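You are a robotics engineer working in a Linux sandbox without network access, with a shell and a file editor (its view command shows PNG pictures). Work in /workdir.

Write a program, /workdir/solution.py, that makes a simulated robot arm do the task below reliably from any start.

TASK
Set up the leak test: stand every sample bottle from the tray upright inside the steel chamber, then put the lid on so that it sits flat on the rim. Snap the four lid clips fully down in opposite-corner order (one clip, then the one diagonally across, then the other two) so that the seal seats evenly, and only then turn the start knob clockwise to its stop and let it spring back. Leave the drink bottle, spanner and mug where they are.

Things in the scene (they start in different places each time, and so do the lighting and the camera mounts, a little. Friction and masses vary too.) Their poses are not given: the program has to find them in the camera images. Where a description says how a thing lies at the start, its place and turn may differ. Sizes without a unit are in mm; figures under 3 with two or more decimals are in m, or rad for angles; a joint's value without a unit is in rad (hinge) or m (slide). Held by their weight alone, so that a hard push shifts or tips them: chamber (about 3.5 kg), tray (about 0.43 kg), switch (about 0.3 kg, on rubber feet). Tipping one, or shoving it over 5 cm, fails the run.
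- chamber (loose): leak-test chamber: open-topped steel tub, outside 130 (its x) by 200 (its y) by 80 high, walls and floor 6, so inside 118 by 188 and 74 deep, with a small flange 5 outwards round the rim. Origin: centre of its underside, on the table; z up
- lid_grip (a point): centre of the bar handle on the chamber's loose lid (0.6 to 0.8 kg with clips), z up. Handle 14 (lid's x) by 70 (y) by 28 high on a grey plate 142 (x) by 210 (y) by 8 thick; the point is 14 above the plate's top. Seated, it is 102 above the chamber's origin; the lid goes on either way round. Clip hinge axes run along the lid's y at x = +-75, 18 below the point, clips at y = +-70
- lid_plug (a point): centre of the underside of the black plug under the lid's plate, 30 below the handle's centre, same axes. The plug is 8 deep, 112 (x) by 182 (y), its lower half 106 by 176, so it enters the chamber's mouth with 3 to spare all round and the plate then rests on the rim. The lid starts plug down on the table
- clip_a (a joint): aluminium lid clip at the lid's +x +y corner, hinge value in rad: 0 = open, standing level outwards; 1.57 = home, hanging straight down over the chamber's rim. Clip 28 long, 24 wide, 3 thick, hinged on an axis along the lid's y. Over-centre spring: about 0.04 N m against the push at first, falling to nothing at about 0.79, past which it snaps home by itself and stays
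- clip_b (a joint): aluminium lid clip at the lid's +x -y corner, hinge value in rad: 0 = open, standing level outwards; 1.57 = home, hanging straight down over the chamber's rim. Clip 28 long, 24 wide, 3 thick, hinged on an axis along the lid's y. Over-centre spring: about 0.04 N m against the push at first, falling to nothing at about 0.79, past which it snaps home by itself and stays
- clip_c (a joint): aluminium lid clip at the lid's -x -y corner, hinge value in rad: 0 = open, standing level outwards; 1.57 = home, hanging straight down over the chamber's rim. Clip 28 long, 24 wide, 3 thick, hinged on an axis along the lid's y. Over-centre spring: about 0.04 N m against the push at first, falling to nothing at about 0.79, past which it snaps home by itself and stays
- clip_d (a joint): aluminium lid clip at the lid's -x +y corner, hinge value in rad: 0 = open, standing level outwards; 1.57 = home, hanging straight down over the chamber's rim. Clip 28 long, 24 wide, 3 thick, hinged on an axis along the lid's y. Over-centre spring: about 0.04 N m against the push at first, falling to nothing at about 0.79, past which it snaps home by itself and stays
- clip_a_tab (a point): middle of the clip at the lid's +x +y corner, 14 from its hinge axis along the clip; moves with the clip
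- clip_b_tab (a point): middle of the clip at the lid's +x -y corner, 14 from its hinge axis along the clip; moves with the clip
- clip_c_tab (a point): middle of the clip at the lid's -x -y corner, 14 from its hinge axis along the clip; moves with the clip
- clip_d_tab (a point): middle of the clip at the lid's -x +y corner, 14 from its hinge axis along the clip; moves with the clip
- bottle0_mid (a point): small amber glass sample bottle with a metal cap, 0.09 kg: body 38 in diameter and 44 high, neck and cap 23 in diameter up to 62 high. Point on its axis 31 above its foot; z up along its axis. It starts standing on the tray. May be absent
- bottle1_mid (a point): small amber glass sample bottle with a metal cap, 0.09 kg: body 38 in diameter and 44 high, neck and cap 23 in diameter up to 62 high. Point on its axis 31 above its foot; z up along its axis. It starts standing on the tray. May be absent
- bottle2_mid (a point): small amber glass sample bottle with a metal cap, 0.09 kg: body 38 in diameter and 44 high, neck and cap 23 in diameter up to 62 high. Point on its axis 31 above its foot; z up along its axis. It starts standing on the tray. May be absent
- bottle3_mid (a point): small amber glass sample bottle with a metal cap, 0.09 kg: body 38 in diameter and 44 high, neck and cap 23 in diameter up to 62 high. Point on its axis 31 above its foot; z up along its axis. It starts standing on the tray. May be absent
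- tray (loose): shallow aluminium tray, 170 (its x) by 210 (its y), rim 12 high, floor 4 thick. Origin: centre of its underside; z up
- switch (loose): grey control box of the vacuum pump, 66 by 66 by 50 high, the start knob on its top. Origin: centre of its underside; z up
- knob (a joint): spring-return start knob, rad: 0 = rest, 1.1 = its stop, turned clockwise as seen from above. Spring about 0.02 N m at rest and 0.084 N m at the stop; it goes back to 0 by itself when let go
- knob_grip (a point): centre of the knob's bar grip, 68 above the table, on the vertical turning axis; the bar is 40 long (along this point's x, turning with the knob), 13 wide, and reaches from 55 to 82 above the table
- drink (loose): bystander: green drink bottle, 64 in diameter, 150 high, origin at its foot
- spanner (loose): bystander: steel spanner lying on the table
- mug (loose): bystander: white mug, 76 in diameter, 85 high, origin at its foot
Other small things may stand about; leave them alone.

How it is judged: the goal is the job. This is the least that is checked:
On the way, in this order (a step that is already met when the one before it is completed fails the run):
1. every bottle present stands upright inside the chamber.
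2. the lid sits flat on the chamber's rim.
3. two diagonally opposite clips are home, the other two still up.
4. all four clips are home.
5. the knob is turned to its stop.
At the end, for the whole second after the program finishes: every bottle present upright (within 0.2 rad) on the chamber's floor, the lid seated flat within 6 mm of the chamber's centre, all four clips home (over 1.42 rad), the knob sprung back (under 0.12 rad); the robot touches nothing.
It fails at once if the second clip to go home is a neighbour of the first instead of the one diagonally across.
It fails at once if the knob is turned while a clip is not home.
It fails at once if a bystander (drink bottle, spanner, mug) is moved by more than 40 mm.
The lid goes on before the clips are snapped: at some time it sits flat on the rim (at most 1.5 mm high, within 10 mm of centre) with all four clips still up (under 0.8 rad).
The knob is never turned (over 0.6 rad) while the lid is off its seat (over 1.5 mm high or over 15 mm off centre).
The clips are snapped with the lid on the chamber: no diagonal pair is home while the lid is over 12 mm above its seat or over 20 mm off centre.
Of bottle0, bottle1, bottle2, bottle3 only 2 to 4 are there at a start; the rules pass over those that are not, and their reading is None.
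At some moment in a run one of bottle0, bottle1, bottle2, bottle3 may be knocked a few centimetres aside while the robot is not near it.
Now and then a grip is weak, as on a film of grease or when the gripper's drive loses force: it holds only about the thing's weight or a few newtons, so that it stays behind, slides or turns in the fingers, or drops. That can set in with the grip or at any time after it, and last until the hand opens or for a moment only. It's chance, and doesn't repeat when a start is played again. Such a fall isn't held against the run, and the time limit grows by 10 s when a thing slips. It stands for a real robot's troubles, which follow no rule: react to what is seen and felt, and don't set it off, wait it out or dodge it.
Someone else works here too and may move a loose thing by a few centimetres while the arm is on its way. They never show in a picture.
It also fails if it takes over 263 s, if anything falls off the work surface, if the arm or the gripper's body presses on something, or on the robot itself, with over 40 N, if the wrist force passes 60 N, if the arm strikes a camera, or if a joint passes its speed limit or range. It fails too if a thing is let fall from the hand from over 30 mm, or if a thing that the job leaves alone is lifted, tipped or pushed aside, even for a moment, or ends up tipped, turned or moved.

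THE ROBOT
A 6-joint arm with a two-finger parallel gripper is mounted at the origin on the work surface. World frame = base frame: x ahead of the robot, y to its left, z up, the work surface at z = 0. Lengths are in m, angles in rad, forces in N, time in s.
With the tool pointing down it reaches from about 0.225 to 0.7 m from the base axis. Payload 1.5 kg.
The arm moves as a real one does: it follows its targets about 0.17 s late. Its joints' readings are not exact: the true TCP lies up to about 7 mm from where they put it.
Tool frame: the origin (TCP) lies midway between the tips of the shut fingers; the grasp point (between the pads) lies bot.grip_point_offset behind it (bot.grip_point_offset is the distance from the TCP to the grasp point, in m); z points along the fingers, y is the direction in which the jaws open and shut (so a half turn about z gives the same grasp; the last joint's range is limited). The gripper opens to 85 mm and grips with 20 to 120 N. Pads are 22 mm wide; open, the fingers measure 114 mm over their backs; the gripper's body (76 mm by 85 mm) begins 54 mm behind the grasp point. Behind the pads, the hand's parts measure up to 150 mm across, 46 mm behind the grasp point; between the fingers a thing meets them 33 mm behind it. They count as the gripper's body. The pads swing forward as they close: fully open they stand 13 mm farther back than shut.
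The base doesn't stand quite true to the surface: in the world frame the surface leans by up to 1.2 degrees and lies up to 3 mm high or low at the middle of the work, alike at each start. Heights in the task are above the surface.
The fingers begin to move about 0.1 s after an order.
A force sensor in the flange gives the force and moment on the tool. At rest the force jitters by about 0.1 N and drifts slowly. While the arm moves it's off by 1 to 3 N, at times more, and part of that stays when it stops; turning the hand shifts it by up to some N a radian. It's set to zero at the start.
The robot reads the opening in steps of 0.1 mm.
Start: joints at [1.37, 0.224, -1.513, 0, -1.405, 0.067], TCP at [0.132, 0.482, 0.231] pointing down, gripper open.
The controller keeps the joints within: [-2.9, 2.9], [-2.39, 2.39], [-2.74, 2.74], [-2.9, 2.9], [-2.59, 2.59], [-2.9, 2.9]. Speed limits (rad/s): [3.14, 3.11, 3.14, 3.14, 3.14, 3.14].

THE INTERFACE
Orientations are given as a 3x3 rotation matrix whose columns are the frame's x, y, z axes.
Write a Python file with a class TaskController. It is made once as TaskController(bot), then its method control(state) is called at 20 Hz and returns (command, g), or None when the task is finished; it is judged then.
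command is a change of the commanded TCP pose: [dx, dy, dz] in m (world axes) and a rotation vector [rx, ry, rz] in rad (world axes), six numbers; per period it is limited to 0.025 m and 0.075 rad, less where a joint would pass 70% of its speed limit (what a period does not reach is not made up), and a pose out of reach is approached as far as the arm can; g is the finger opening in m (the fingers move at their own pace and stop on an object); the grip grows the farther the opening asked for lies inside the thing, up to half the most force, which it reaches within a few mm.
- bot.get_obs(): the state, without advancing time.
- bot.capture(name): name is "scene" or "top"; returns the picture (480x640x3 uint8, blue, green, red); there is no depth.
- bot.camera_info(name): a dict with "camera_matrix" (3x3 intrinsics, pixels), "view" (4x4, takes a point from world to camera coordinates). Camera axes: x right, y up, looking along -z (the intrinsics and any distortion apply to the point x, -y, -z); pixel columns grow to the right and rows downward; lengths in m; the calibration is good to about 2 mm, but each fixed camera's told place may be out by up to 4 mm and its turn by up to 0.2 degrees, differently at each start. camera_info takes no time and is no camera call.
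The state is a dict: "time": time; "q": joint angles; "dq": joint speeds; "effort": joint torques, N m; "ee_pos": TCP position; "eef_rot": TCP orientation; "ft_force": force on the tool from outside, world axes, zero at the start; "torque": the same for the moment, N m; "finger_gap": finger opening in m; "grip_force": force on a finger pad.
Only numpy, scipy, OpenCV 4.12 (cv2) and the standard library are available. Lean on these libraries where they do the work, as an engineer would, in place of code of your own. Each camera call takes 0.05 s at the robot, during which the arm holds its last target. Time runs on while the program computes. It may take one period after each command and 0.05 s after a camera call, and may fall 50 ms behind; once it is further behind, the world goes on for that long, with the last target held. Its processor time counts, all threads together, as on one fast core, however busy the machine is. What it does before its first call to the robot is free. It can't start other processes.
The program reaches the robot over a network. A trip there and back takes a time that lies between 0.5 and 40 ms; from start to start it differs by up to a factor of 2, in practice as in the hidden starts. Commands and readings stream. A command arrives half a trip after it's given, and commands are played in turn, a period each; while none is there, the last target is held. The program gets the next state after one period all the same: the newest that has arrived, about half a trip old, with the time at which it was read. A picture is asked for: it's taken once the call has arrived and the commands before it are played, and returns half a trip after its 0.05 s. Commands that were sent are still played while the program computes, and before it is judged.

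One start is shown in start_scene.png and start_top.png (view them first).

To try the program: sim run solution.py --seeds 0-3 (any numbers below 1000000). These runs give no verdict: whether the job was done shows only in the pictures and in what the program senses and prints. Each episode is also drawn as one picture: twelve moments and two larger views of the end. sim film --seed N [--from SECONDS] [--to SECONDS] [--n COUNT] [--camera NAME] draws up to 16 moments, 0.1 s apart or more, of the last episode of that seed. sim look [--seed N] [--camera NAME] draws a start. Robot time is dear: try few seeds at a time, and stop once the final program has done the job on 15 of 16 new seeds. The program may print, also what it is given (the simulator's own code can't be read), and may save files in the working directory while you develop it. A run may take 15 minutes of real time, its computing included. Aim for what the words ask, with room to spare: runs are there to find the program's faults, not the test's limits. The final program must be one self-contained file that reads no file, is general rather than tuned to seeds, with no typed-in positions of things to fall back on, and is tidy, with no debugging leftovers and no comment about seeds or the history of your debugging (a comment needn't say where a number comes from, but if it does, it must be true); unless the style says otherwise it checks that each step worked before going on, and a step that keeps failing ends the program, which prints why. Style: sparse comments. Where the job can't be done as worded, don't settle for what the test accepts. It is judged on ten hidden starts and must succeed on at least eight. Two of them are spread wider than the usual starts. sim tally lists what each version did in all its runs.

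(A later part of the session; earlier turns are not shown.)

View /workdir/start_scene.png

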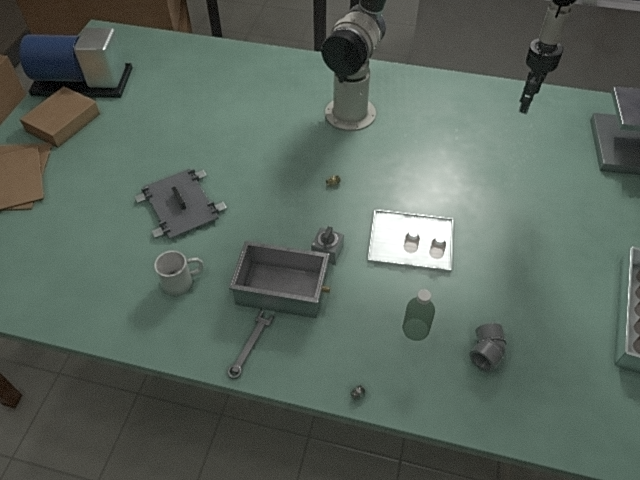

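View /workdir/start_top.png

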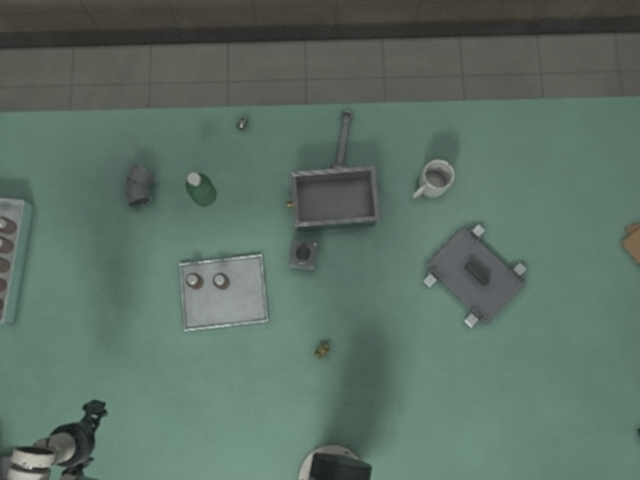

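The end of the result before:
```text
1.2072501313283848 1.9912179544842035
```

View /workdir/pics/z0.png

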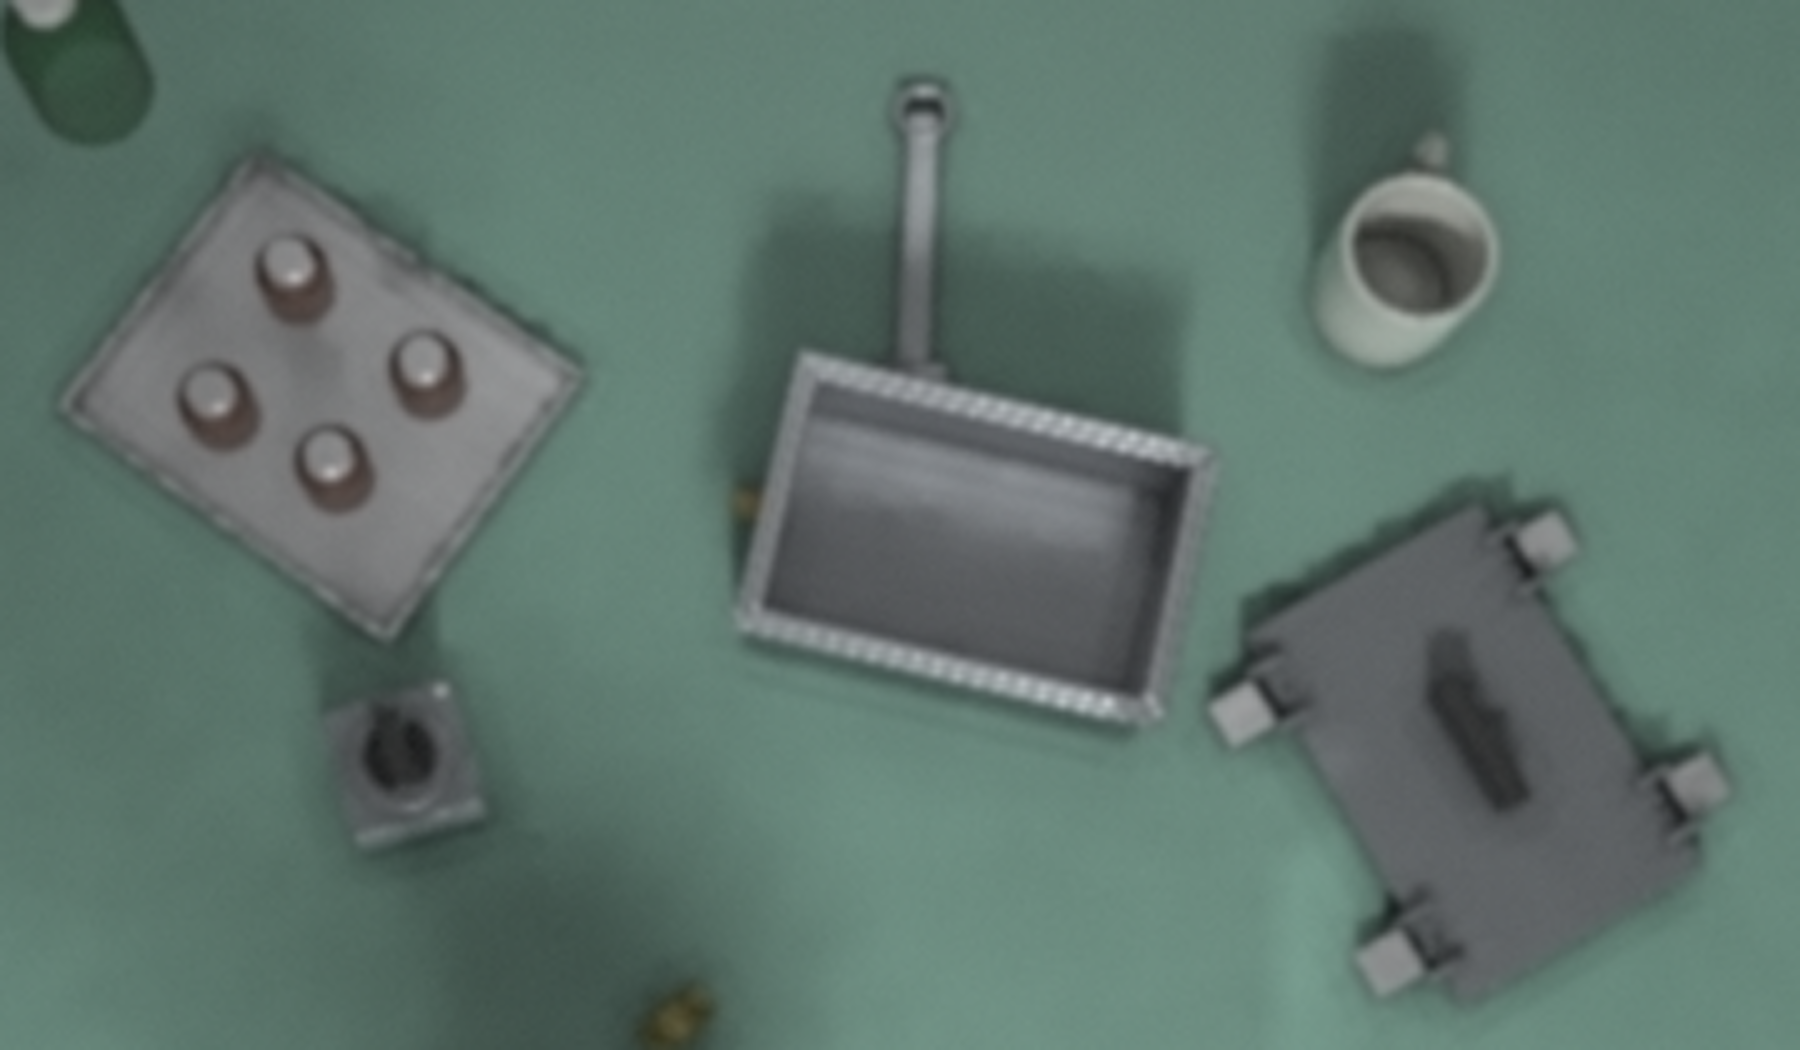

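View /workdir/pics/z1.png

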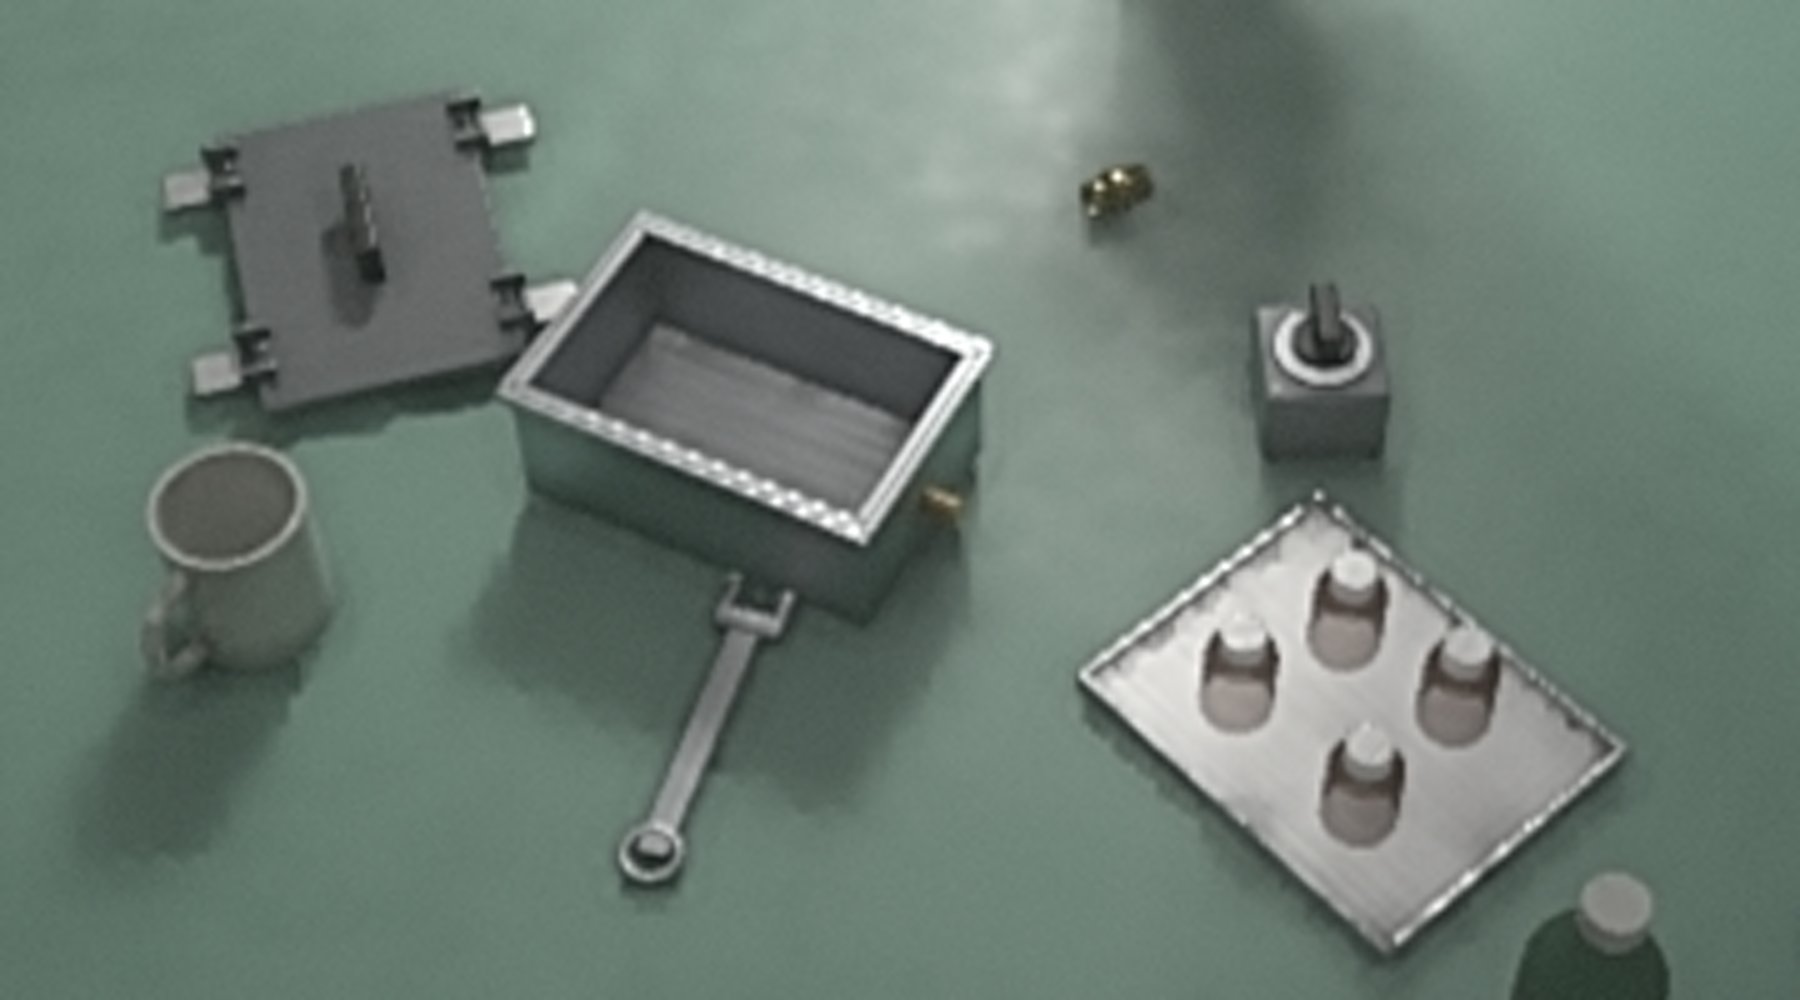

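```bash
cd /workdir; mkdir -p ex; cat > ex1.py <<'E'
import numpy as np, pickle, os
from scipy.spatial.transform import Rotation as Ro
def down(yaw,tilt=0):
    R=np.array([[np.cos(yaw),np.sin(yaw),0],[np.sin(yaw),-np.cos(yaw),0],[0,0,-1]])
    return R@Ro.from_rotvec([0,tilt,0]).as_matrix()
class TaskController:
    def __init__(s,bot):
        s.bot=bot;s.st=bot.get_obs();s.p=s.st['ee_pos'].copy();s.R=s.st['eef_rot'].copy();s.g=.085
        s.log=[];s.shots=[];s.gen=s.run()
    def control(s,st):
        s.st=st;s.log.append(dict(st,cp=s.p.copy(),cg=s.g))
        try:p,R=next(s.gen)
        except StopIteration:
            pickle.dump(dict(log=s.log,shots=s.shots,info={n:s.bot.camera_info(n) for n in('scene','top')}),open('/workdir/ex/e%d.pkl'%len(os.listdir('/workdir/ex')),'wb'));return None
        c=np.r_[p-s.p,Ro.from_matrix(R@s.R.T).as_rotvec()];s.p=p.copy();s.R=R
        return c,s.g
    def wait(s,n):
        for _ in range(n): yield s.p,s.R
    def move(s,p,R,v=.25):
        p=np.array(p,float);p0=s.p.copy();R0=s.R;w=Ro.from_matrix(R@R0.T).as_rotvec()
        n=int(max(np.linalg.norm(p-p0)/v,np.linalg.norm(w)/.8,.4)*1.5*20)
        for i in range(1,n+1):
            u=i/n;u=u*u*(3-2*u);yield p0+u*(p-p0),Ro.from_rotvec(u*w).as_matrix()@R0
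    def shot(s):
        yield from s.wait(12)
        s.shots.append(dict(st=s.st,g=s.g,**{n:s.bot.capture(n) for n in('scene','top')}))
        print(round(s.st['time'],1),(s.st['ee_pos']-s.p).round(4),s.st['ft_force'].round(1),s.st['finger_gap'],s.st['q'].round(2))
    def touch(s):
        yield from s.wait(8)
        f0=s.st['ft_force'].copy()
        while s.st['ft_force'][2]-f0[2]<3 and s.p[2]>-.02: yield s.p-[0,0,.0006],s.R
        print('touch',s.st['ee_pos'].round(4),s.p.round(4))
        yield from s.shot()
    def run(s):
        yield from s.shot()
        for xy in[(.33,.33),(.25,-.2),(.62,-.45)]:
            s.g=0
            yield from s.move([*xy,.2],down(0))
            yield from s.move([*xy,.025],down(0))
            yield from s.touch()
            yield from s.move([*xy,.2],down(0))
        for xy in[(.36,.2)]:
          for yaw,tilt in[(0,0),(1.57,0),(0,.6),(0,1.0)]:
            yield from s.move([*xy,.15],down(yaw,tilt))
            for g in(.085,.04,0):
                s.g=g;yield from s.wait(8);yield from s.shot()
E
sim run ex1.py --seeds 0; ls pics
```

```text
seed 0: stopped at 28.12 s: the arm or the gripper's body pressed on something with over 40 N (arm upper on brass_hex_nipple_near0_c0) (28.12 s)
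  peaks (forces smoothed over 0.04 s; joint_speed as a share of its limit): {'wrist_N': 58.38, 'joint_speed': 0.65}
  printed:
    0.6 [-0. -0. -0.] [-0.2  0.3 -0.2] 0.084975 [ 1.37  0.22 -1.51  0.   -1.4   0.07]
    touch [ 0.3302  0.3301 -0.0017] [ 0.33    0.33   -0.0044]
    7.6 [0.0003 0.0001 0.0026] [-3.  -7.5 28.6] 0.0 [ 0.86  0.42 -1.87 -0.   -0.85  0.86]
    touch [ 0.2501 -0.1997  0.0015] [ 0.25   -0.2    -0.0014]
    16.4 [0.0002 0.0003 0.0027] [-2.3  2.4 57.4] 0.0 [-0.57  0.07 -2.31  0.   -0.76 -0.57]
    touch [ 0.6061 -0.4398  0.0009] [ 0.62   -0.45    0.0022]
    24.3 [-0.0138  0.0102 -0.0013] [ 2.1 -3.9 10.1] 0.0 [-0.58  1.85  0.62 -0.   -1.9  -0.58]
seed 0 drawn, picture: /workdir/pics/film_17_0.png
1 run
film_17_0.png
look_1.png
m_scene0.png
m_scene8.png
m_top0.png
m_top8.png
z0.png
z1.png
```

```bash
cd /workdir; python3 - <<'E'
s=open('ex1.py').read()
s=s.replace("(.62,-.45)","(.6,.06)").replace("s.p-[0,0,.0006]","s.p-[0,0,.00025]").replace("[*xy,.025]","[*xy,.012]")
s=s.replace("        yield from s.shot()\n    def run","        yield s.st['ee_pos']+[0,0,.002],s.R\n        yield from s.shot()\n    def run")
open('ex1.py','w').write(s)
E
sim run ex1.py --seeds 0; ls ex
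```

```text
seed 0: ran (51.15 s, 0.06 s of it while the program computed)
  peaks (forces smoothed over 0.04 s; joint_speed as a share of its limit): {'wrist_N': 15.81, 'joint_speed': 0.51}; upsets: ['bottle0 knocked at 46.3 s']
  printed:
    0.6 [-0. -0. -0.] [-0.2  0.3 -0.2] 0.084975 [ 1.37  0.22 -1.51  0.   -1.4   0.07]
    touch [ 0.3303  0.3301 -0.0017] [ 0.33    0.33   -0.0032]
    8.3 [-0.    -0.    -0.002] [ 4.2 -5.8  8.1] 0.0 [ 0.86  0.42 -1.87 -0.   -0.85  0.86]
    touch [ 0.2501 -0.1997  0.0016] [ 0.25 -0.2   0.  ]
    17.4 [ 0.     0.    -0.002] [ 3.4 -3.9  6.4] 0.0 [-0.57  0.07 -2.31  0.   -0.76 -0.57]
    touch [ 0.6001  0.0604 -0.0018] [ 0.6     0.06   -0.0035]
    26.5 [-0.    -0.    -0.002] [ 3.6 -4.8  6.7] 0.0 [ 0.16  0.73 -1.39 -0.   -1.02  0.16]
    30.4 [0.0001 0.0002 0.0006] [ 5.1 -4.7 -0.2] 0.084975 [ 0.59  0.04 -1.91 -0.   -1.19  0.59]
    31.6 [0.0001 0.0002 0.0006] [ 5.1 -4.9  0.2] 0.039964 [ 0.59  0.04 -1.91 -0.   -1.19  0.59]
    32.7 [0.0001 0.0002 0.0006] [ 5.3 -5.   0.1] 0.0 [ 0.59  0.04 -1.91 -0.   -1.19  0.59]
    36.7 [-0.0004  0.0009  0.0005] [-1.8  0.4  0.6] 0.084975 [ 0.59  0.04 -1.91  0.   -1.19 -0.98]
    37.9 [-0.0001  0.0004  0.0005] [-1.9 -0.1  0.2] 0.039964 [ 0.59  0.04 -1.91  0.   -1.19 -0.98]
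    39.0 [-0.0001  0.0004  0.0005] [-1.9 -0.4  0.4] 0.0 [ 0.59  0.04 -1.91  0.   -1.19 -0.98]
    43.2 [0.0001 0.0003 0.0006] [ 4.2 -4.9  3.7] 0.084975 [ 0.9  -0.3  -2.42 -0.71 -0.75  1.37]
    44.4 [0.0001 0.0003 0.0006] [ 4.3 -4.9  3.4] 0.039964 [ 0.9  -0.3  -2.42 -0.71 -0.75  1.37]
    45.5 [0.0001 0.0003 0.0006] [ 4.  -5.1  3.3] 0.0 [ 0.9  -0.3  -2.42 -0.71 -0.75  1.37]
    47.4 [0.0001 0.0003 0.0006] [ 2.5 -4.8  5. ] 0.084975 [ 1.06 -0.26 -2.68 -1.51 -0.83  2.25]
    48.5 [0.0001 0.0003 0.0006] [ 2.9 -4.9  5.1] 0.039964 [ 1.06 -0.26 -2.68 -1.51 -0.83  2.25]
    49.6 [0.0001 0.0003 0.0006] [ 2.6 -4.6  5.2] 0.0 [ 1.06 -0.26 -2.68 -1.51 -0.83  2.25]
seed 0 drawn, picture: /workdir/pics/film_18_0.png
1 run
e0.pkl
```

```bash
cd /workdir; cat > v1.py <<'E'
import pickle,cv2,numpy as np
d=pickle.load(open('ex/e0.pkl','rb'))
def proj(i,P):
    c=np.atleast_2d(P)@i['view'][:3,:3].T+i['view'][:3,3];c=c*[1,-1,-1];u=c@i['camera_matrix'].T;return u[:,:2]/u[:,2:]
for cam in('scene','top'):
  T=[]
  for s in d['shots']:
    u=proj(d['info'][cam],s['st']['ee_pos'])[0];c=np.round(u).astype(int)
    im=cv2.copyMakeBorder(s[cam],100,100,100,100,0)[c[1]+100-60:c[1]+130,c[0]+100-45:c[0]+145]
    im=cv2.resize((255*(im/255.)**.6).astype('u1'),None,fx=5,fy=5,interpolation=cv2.INTER_CUBIC)
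    cv2.drawMarker(im,tuple(((u-c+[45,60]+.5)*5).astype(int)),(0,0,255),0,12);T.append(im)
  cv2.imwrite(f'pics/h_{cam}.png',np.vstack([np.hstack(T[i:i+4]) for i in range(0,16,4)]))
L=d['log']
for l in L:
    if 6.9<l['time']<8.5 or .6<l['time']<1.3: print(round(l['time'],3),l['cp'].round(4),l['ee_pos'].round(4),l['ft_force'].round(1),l['torque'].round(2))
for l in L:
    if 30.4<l['time']<32.7: print(round(l['time'],3),l['cg'],l['finger_gap'],l['grip_force'])
E
python3 v1.py
```

View /workdir/pics/h_scene.png

View /workdir/pics/h_top.png

View /workdir/pics/film_18_0.png

```text
0.775 [0.1325 0.4817 0.2307] [0.1322 0.4819 0.2307] [-0.1 -0.2 -0.2] [-0.01 -0.01  0.01]
0.825 [0.1332 0.4811 0.2306] [0.1322 0.4819 0.2307] [-0.2 -0.1 -0.1] [-0.    0.01 -0.01]
0.875 [0.1345 0.4802 0.2304] [0.1322 0.4819 0.2307] [0.1 0.2 0. ] [-0.01 -0.    0.  ]
0.925 [0.1361 0.4789 0.2301] [0.1322 0.4819 0.2307] [ 0.1 -0.1 -0.3] [-0.01 -0.    0.01]
0.975 [0.1382 0.4773 0.2298] [0.1324 0.4819 0.231 ] [-0.3  0.2 -0.4] [ 0.    0.01 -0.01]
1.025 [0.1407 0.4754 0.2294] [0.1333 0.4817 0.2317] [ 1.1  0.8 -0.6] [ 0.01  0.   -0.01]
1.075 [0.1436 0.4732 0.2289] [0.1348 0.4813 0.2327] [-0.8  0.8  0.2] [0.02 0.02 0.  ]
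1.125 [0.1469 0.4707 0.2284] [0.1369 0.4798 0.2329] [-0.5  0.7 -0. ] [ 0.02  0.02 -0.  ]
1.175 [0.1505 0.4679 0.2279] [0.1393 0.4779 0.2323] [-0.2 -0.1 -0. ] [0.03 0.02 0.  ]
1.225 [0.1544 0.4649 0.2273] [0.1422 0.4755 0.2313] [ 0.3  0.  -0.1] [-0.01  0.01  0.  ]
1.275 [0.1586 0.4616 0.2266] [0.1453 0.4727 0.2303] [-0.5  0.1  0.5] [ 0.01  0.01 -0.02]
6.925 [0.33   0.33   0.0005] [0.3303 0.3301 0.002 ] [ 4.1 -4.2  0. ] [-0.15 -0.14 -0.04]
6.975 [3.3e-01 3.3e-01 3.0e-04] [0.3303 0.3301 0.0017] [ 4.2 -4.5  0.2] [-0.16 -0.14 -0.05]
7.025 [0.33 0.33 0.  ] [0.3303 0.3301 0.0015] [ 4.3 -4.9 -0.3] [-0.17 -0.14 -0.06]
7.075 [ 3.3e-01  3.3e-01 -2.0e-04] [0.3303 0.3301 0.0012] [ 4.2 -4.7  0. ] [-0.16 -0.14 -0.05]
7.125 [ 0.33    0.33   -0.0005] [0.3303 0.3301 0.001 ] [ 3.9 -4.9  0.3] [-0.16 -0.13 -0.05]
7.175 [ 0.33    0.33   -0.0007] [0.3303 0.3301 0.0007] [ 4.  -4.3  0. ] [-0.14 -0.14 -0.06]
7.225 [ 0.33   0.33  -0.001] [0.3303 0.3301 0.0005] [ 4.3 -4.5  0.2] [-0.16 -0.14 -0.06]
7.275 [ 0.33    0.33   -0.0012] [3.303e-01 3.301e-01 2.000e-04] [ 4.7 -4.6 -0.3] [-0.16 -0.15 -0.06]
7.325 [ 0.33    0.33   -0.0015] [ 0.3303  0.3301 -0.    ] [ 4.8 -4.8  0. ] [-0.17 -0.15 -0.06]
7.375 [ 0.33    0.33   -0.0017] [ 3.303e-01  3.301e-01 -3.000e-04] [ 5.1 -4.9 -0.1] [-0.17 -0.15 -0.07]
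7.425 [ 0.33   0.33  -0.002] [ 0.3303  0.3301 -0.0005] [ 4.4 -5.  -0.5] [-0.18 -0.16 -0.06]
7.475 [ 0.33    0.33   -0.0022] [ 0.3303  0.3301 -0.0008] [ 5.  -5.1 -0.4] [-0.18 -0.16 -0.06]
7.525 [ 0.33    0.33   -0.0025] [ 0.3303  0.3301 -0.001 ] [ 5.  -5.  -0.1] [-0.17 -0.17 -0.07]
7.575 [ 0.33    0.33   -0.0027] [ 0.3303  0.3301 -0.0013] [ 5.1 -4.7 -0.2] [-0.16 -0.17 -0.06]
7.625 [ 0.33   0.33  -0.003] [ 0.3303  0.3301 -0.0015] [ 5.  -4.7 -0.7] [-0.16 -0.18 -0.05]
7.675 [ 0.33    0.33   -0.0032] [ 0.3303  0.3301 -0.0017] [ 4.3 -5.2  5.7] [-0.27 -0.02 -0.06]
7.725 [3.303e-01 3.301e-01 3.000e-04] [ 0.3303  0.3301 -0.0017] [ 3.9 -5.5  8.1] [-0.29  0.04 -0.06]
7.775 [3.303e-01 3.301e-01 3.000e-04] [ 0.3303  0.3301 -0.0017] [ 4.2 -5.3  8.2] [-0.3   0.06 -0.07]
7.825 [3.303e-01 3.301e-01 3.000e-04] [ 0.3303  0.3301 -0.0017] [ 4.1 -5.4  8.1] [-0.3   0.06 -0.06]
7.875 [3.303e-01 3.301e-01 3.000e-04] [ 0.3303  0.3301 -0.0017] [ 4.2 -5.1  7.8] [-0.31  0.05 -0.06]
7.925 [3.303e-01 3.301e-01 3.000e-04] [ 0.3303  0.3301 -0.0017] [ 4.2 -5.3  8.3] [-0.3   0.04 -0.06]
7.975 [3.303e-01 3.301e-01 3.000e-04] [ 0.3303  0.3301 -0.0017] [ 4.  -5.4  8. ] [-0.3   0.04 -0.05]
8.025 [3.303e-01 3.301e-01 3.000e-04] [ 0.3303  0.3301 -0.0017] [ 4.3 -5.6  8.2] [-0.31  0.05 -0.07]
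8.075 [3.303e-01 3.301e-01 3.000e-04] [ 0.3303  0.3301 -0.0017] [ 4.5 -5.1  8.2] [-0.31  0.03 -0.05]
8.125 [3.303e-01 3.301e-01 3.000e-04] [ 0.3303  0.3301 -0.0017] [ 4.2 -5.3  8.2] [-0.3   0.03 -0.05]
8.175 [3.303e-01 3.301e-01 3.000e-04] [ 0.3303  0.3301 -0.0017] [ 4.4 -5.2  8.2] [-0.3   0.05 -0.06]
8.225 [3.303e-01 3.301e-01 3.000e-04] [ 0.3303  0.3301 -0.0017] [ 4.4 -5.6  8.3] [-0.3   0.04 -0.06]
8.275 [3.303e-01 3.301e-01 3.000e-04] [ 0.3303  0.3301 -0.0017] [ 4.5 -5.2  8. ] [-0.31  0.06 -0.06]
8.325 [3.303e-01 3.301e-01 3.000e-04] [ 0.3303  0.3301 -0.0017] [ 4.2 -5.8  8.1] [-0.31  0.04 -0.07]
30.425 0.085 0.084975 0.0
30.608 0.04 0.084975 0.0
30.658 0.04 0.084975 0.0
30.708 0.04 0.081576 0.0
30.758 0.04 0.074984 0.0
30.808 0.04 0.068186 0.0
30.858 0.04 0.060975999999999995 0.0
30.908 0.04 0.053662999999999995 0.0
30.958 0.04 0.046041 0.0
31.008 0.04 0.040375999999999995 0.0
31.058 0.04 0.039964 0.0
31.108 0.04 0.039964 0.0
31.158 0.04 0.039964 0.0
31.208 0.04 0.039964 0.0
31.258 0.04 0.039964 0.0
31.308 0.04 0.039964 0.0
31.358 0.04 0.039964 0.0
31.408 0.04 0.039964 0.0
31.458 0.04 0.039964 0.0
31.508 0.04 0.039964 0.0
31.558 0.04 0.039964 0.0
31.75 0 0.039964 0.0
31.8 0 0.039964 0.0
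31.85 0 0.036462 0.0
31.9 0 0.029148999999999998 0.0
31.95 0 0.021733 0.0
32.0 0 0.014214 0.0
32.05 0 0.0066949999999999996 0.0
32.1 0 0.0005149999999999999 0.0
32.15 0 0.0 0.0
32.2 0 0.0 0.0
32.25 0 0.0 0.0
32.3 0 0.0 0.0
32.35 0 0.0 0.0
32.4 0 0.0 0.0
32.45 0 0.0 0.0
32.5 0 0.0 0.0
32.55 0 0.0 0.0
32.6 0 0.0 0.0
32.65 0 0.0 0.0
```

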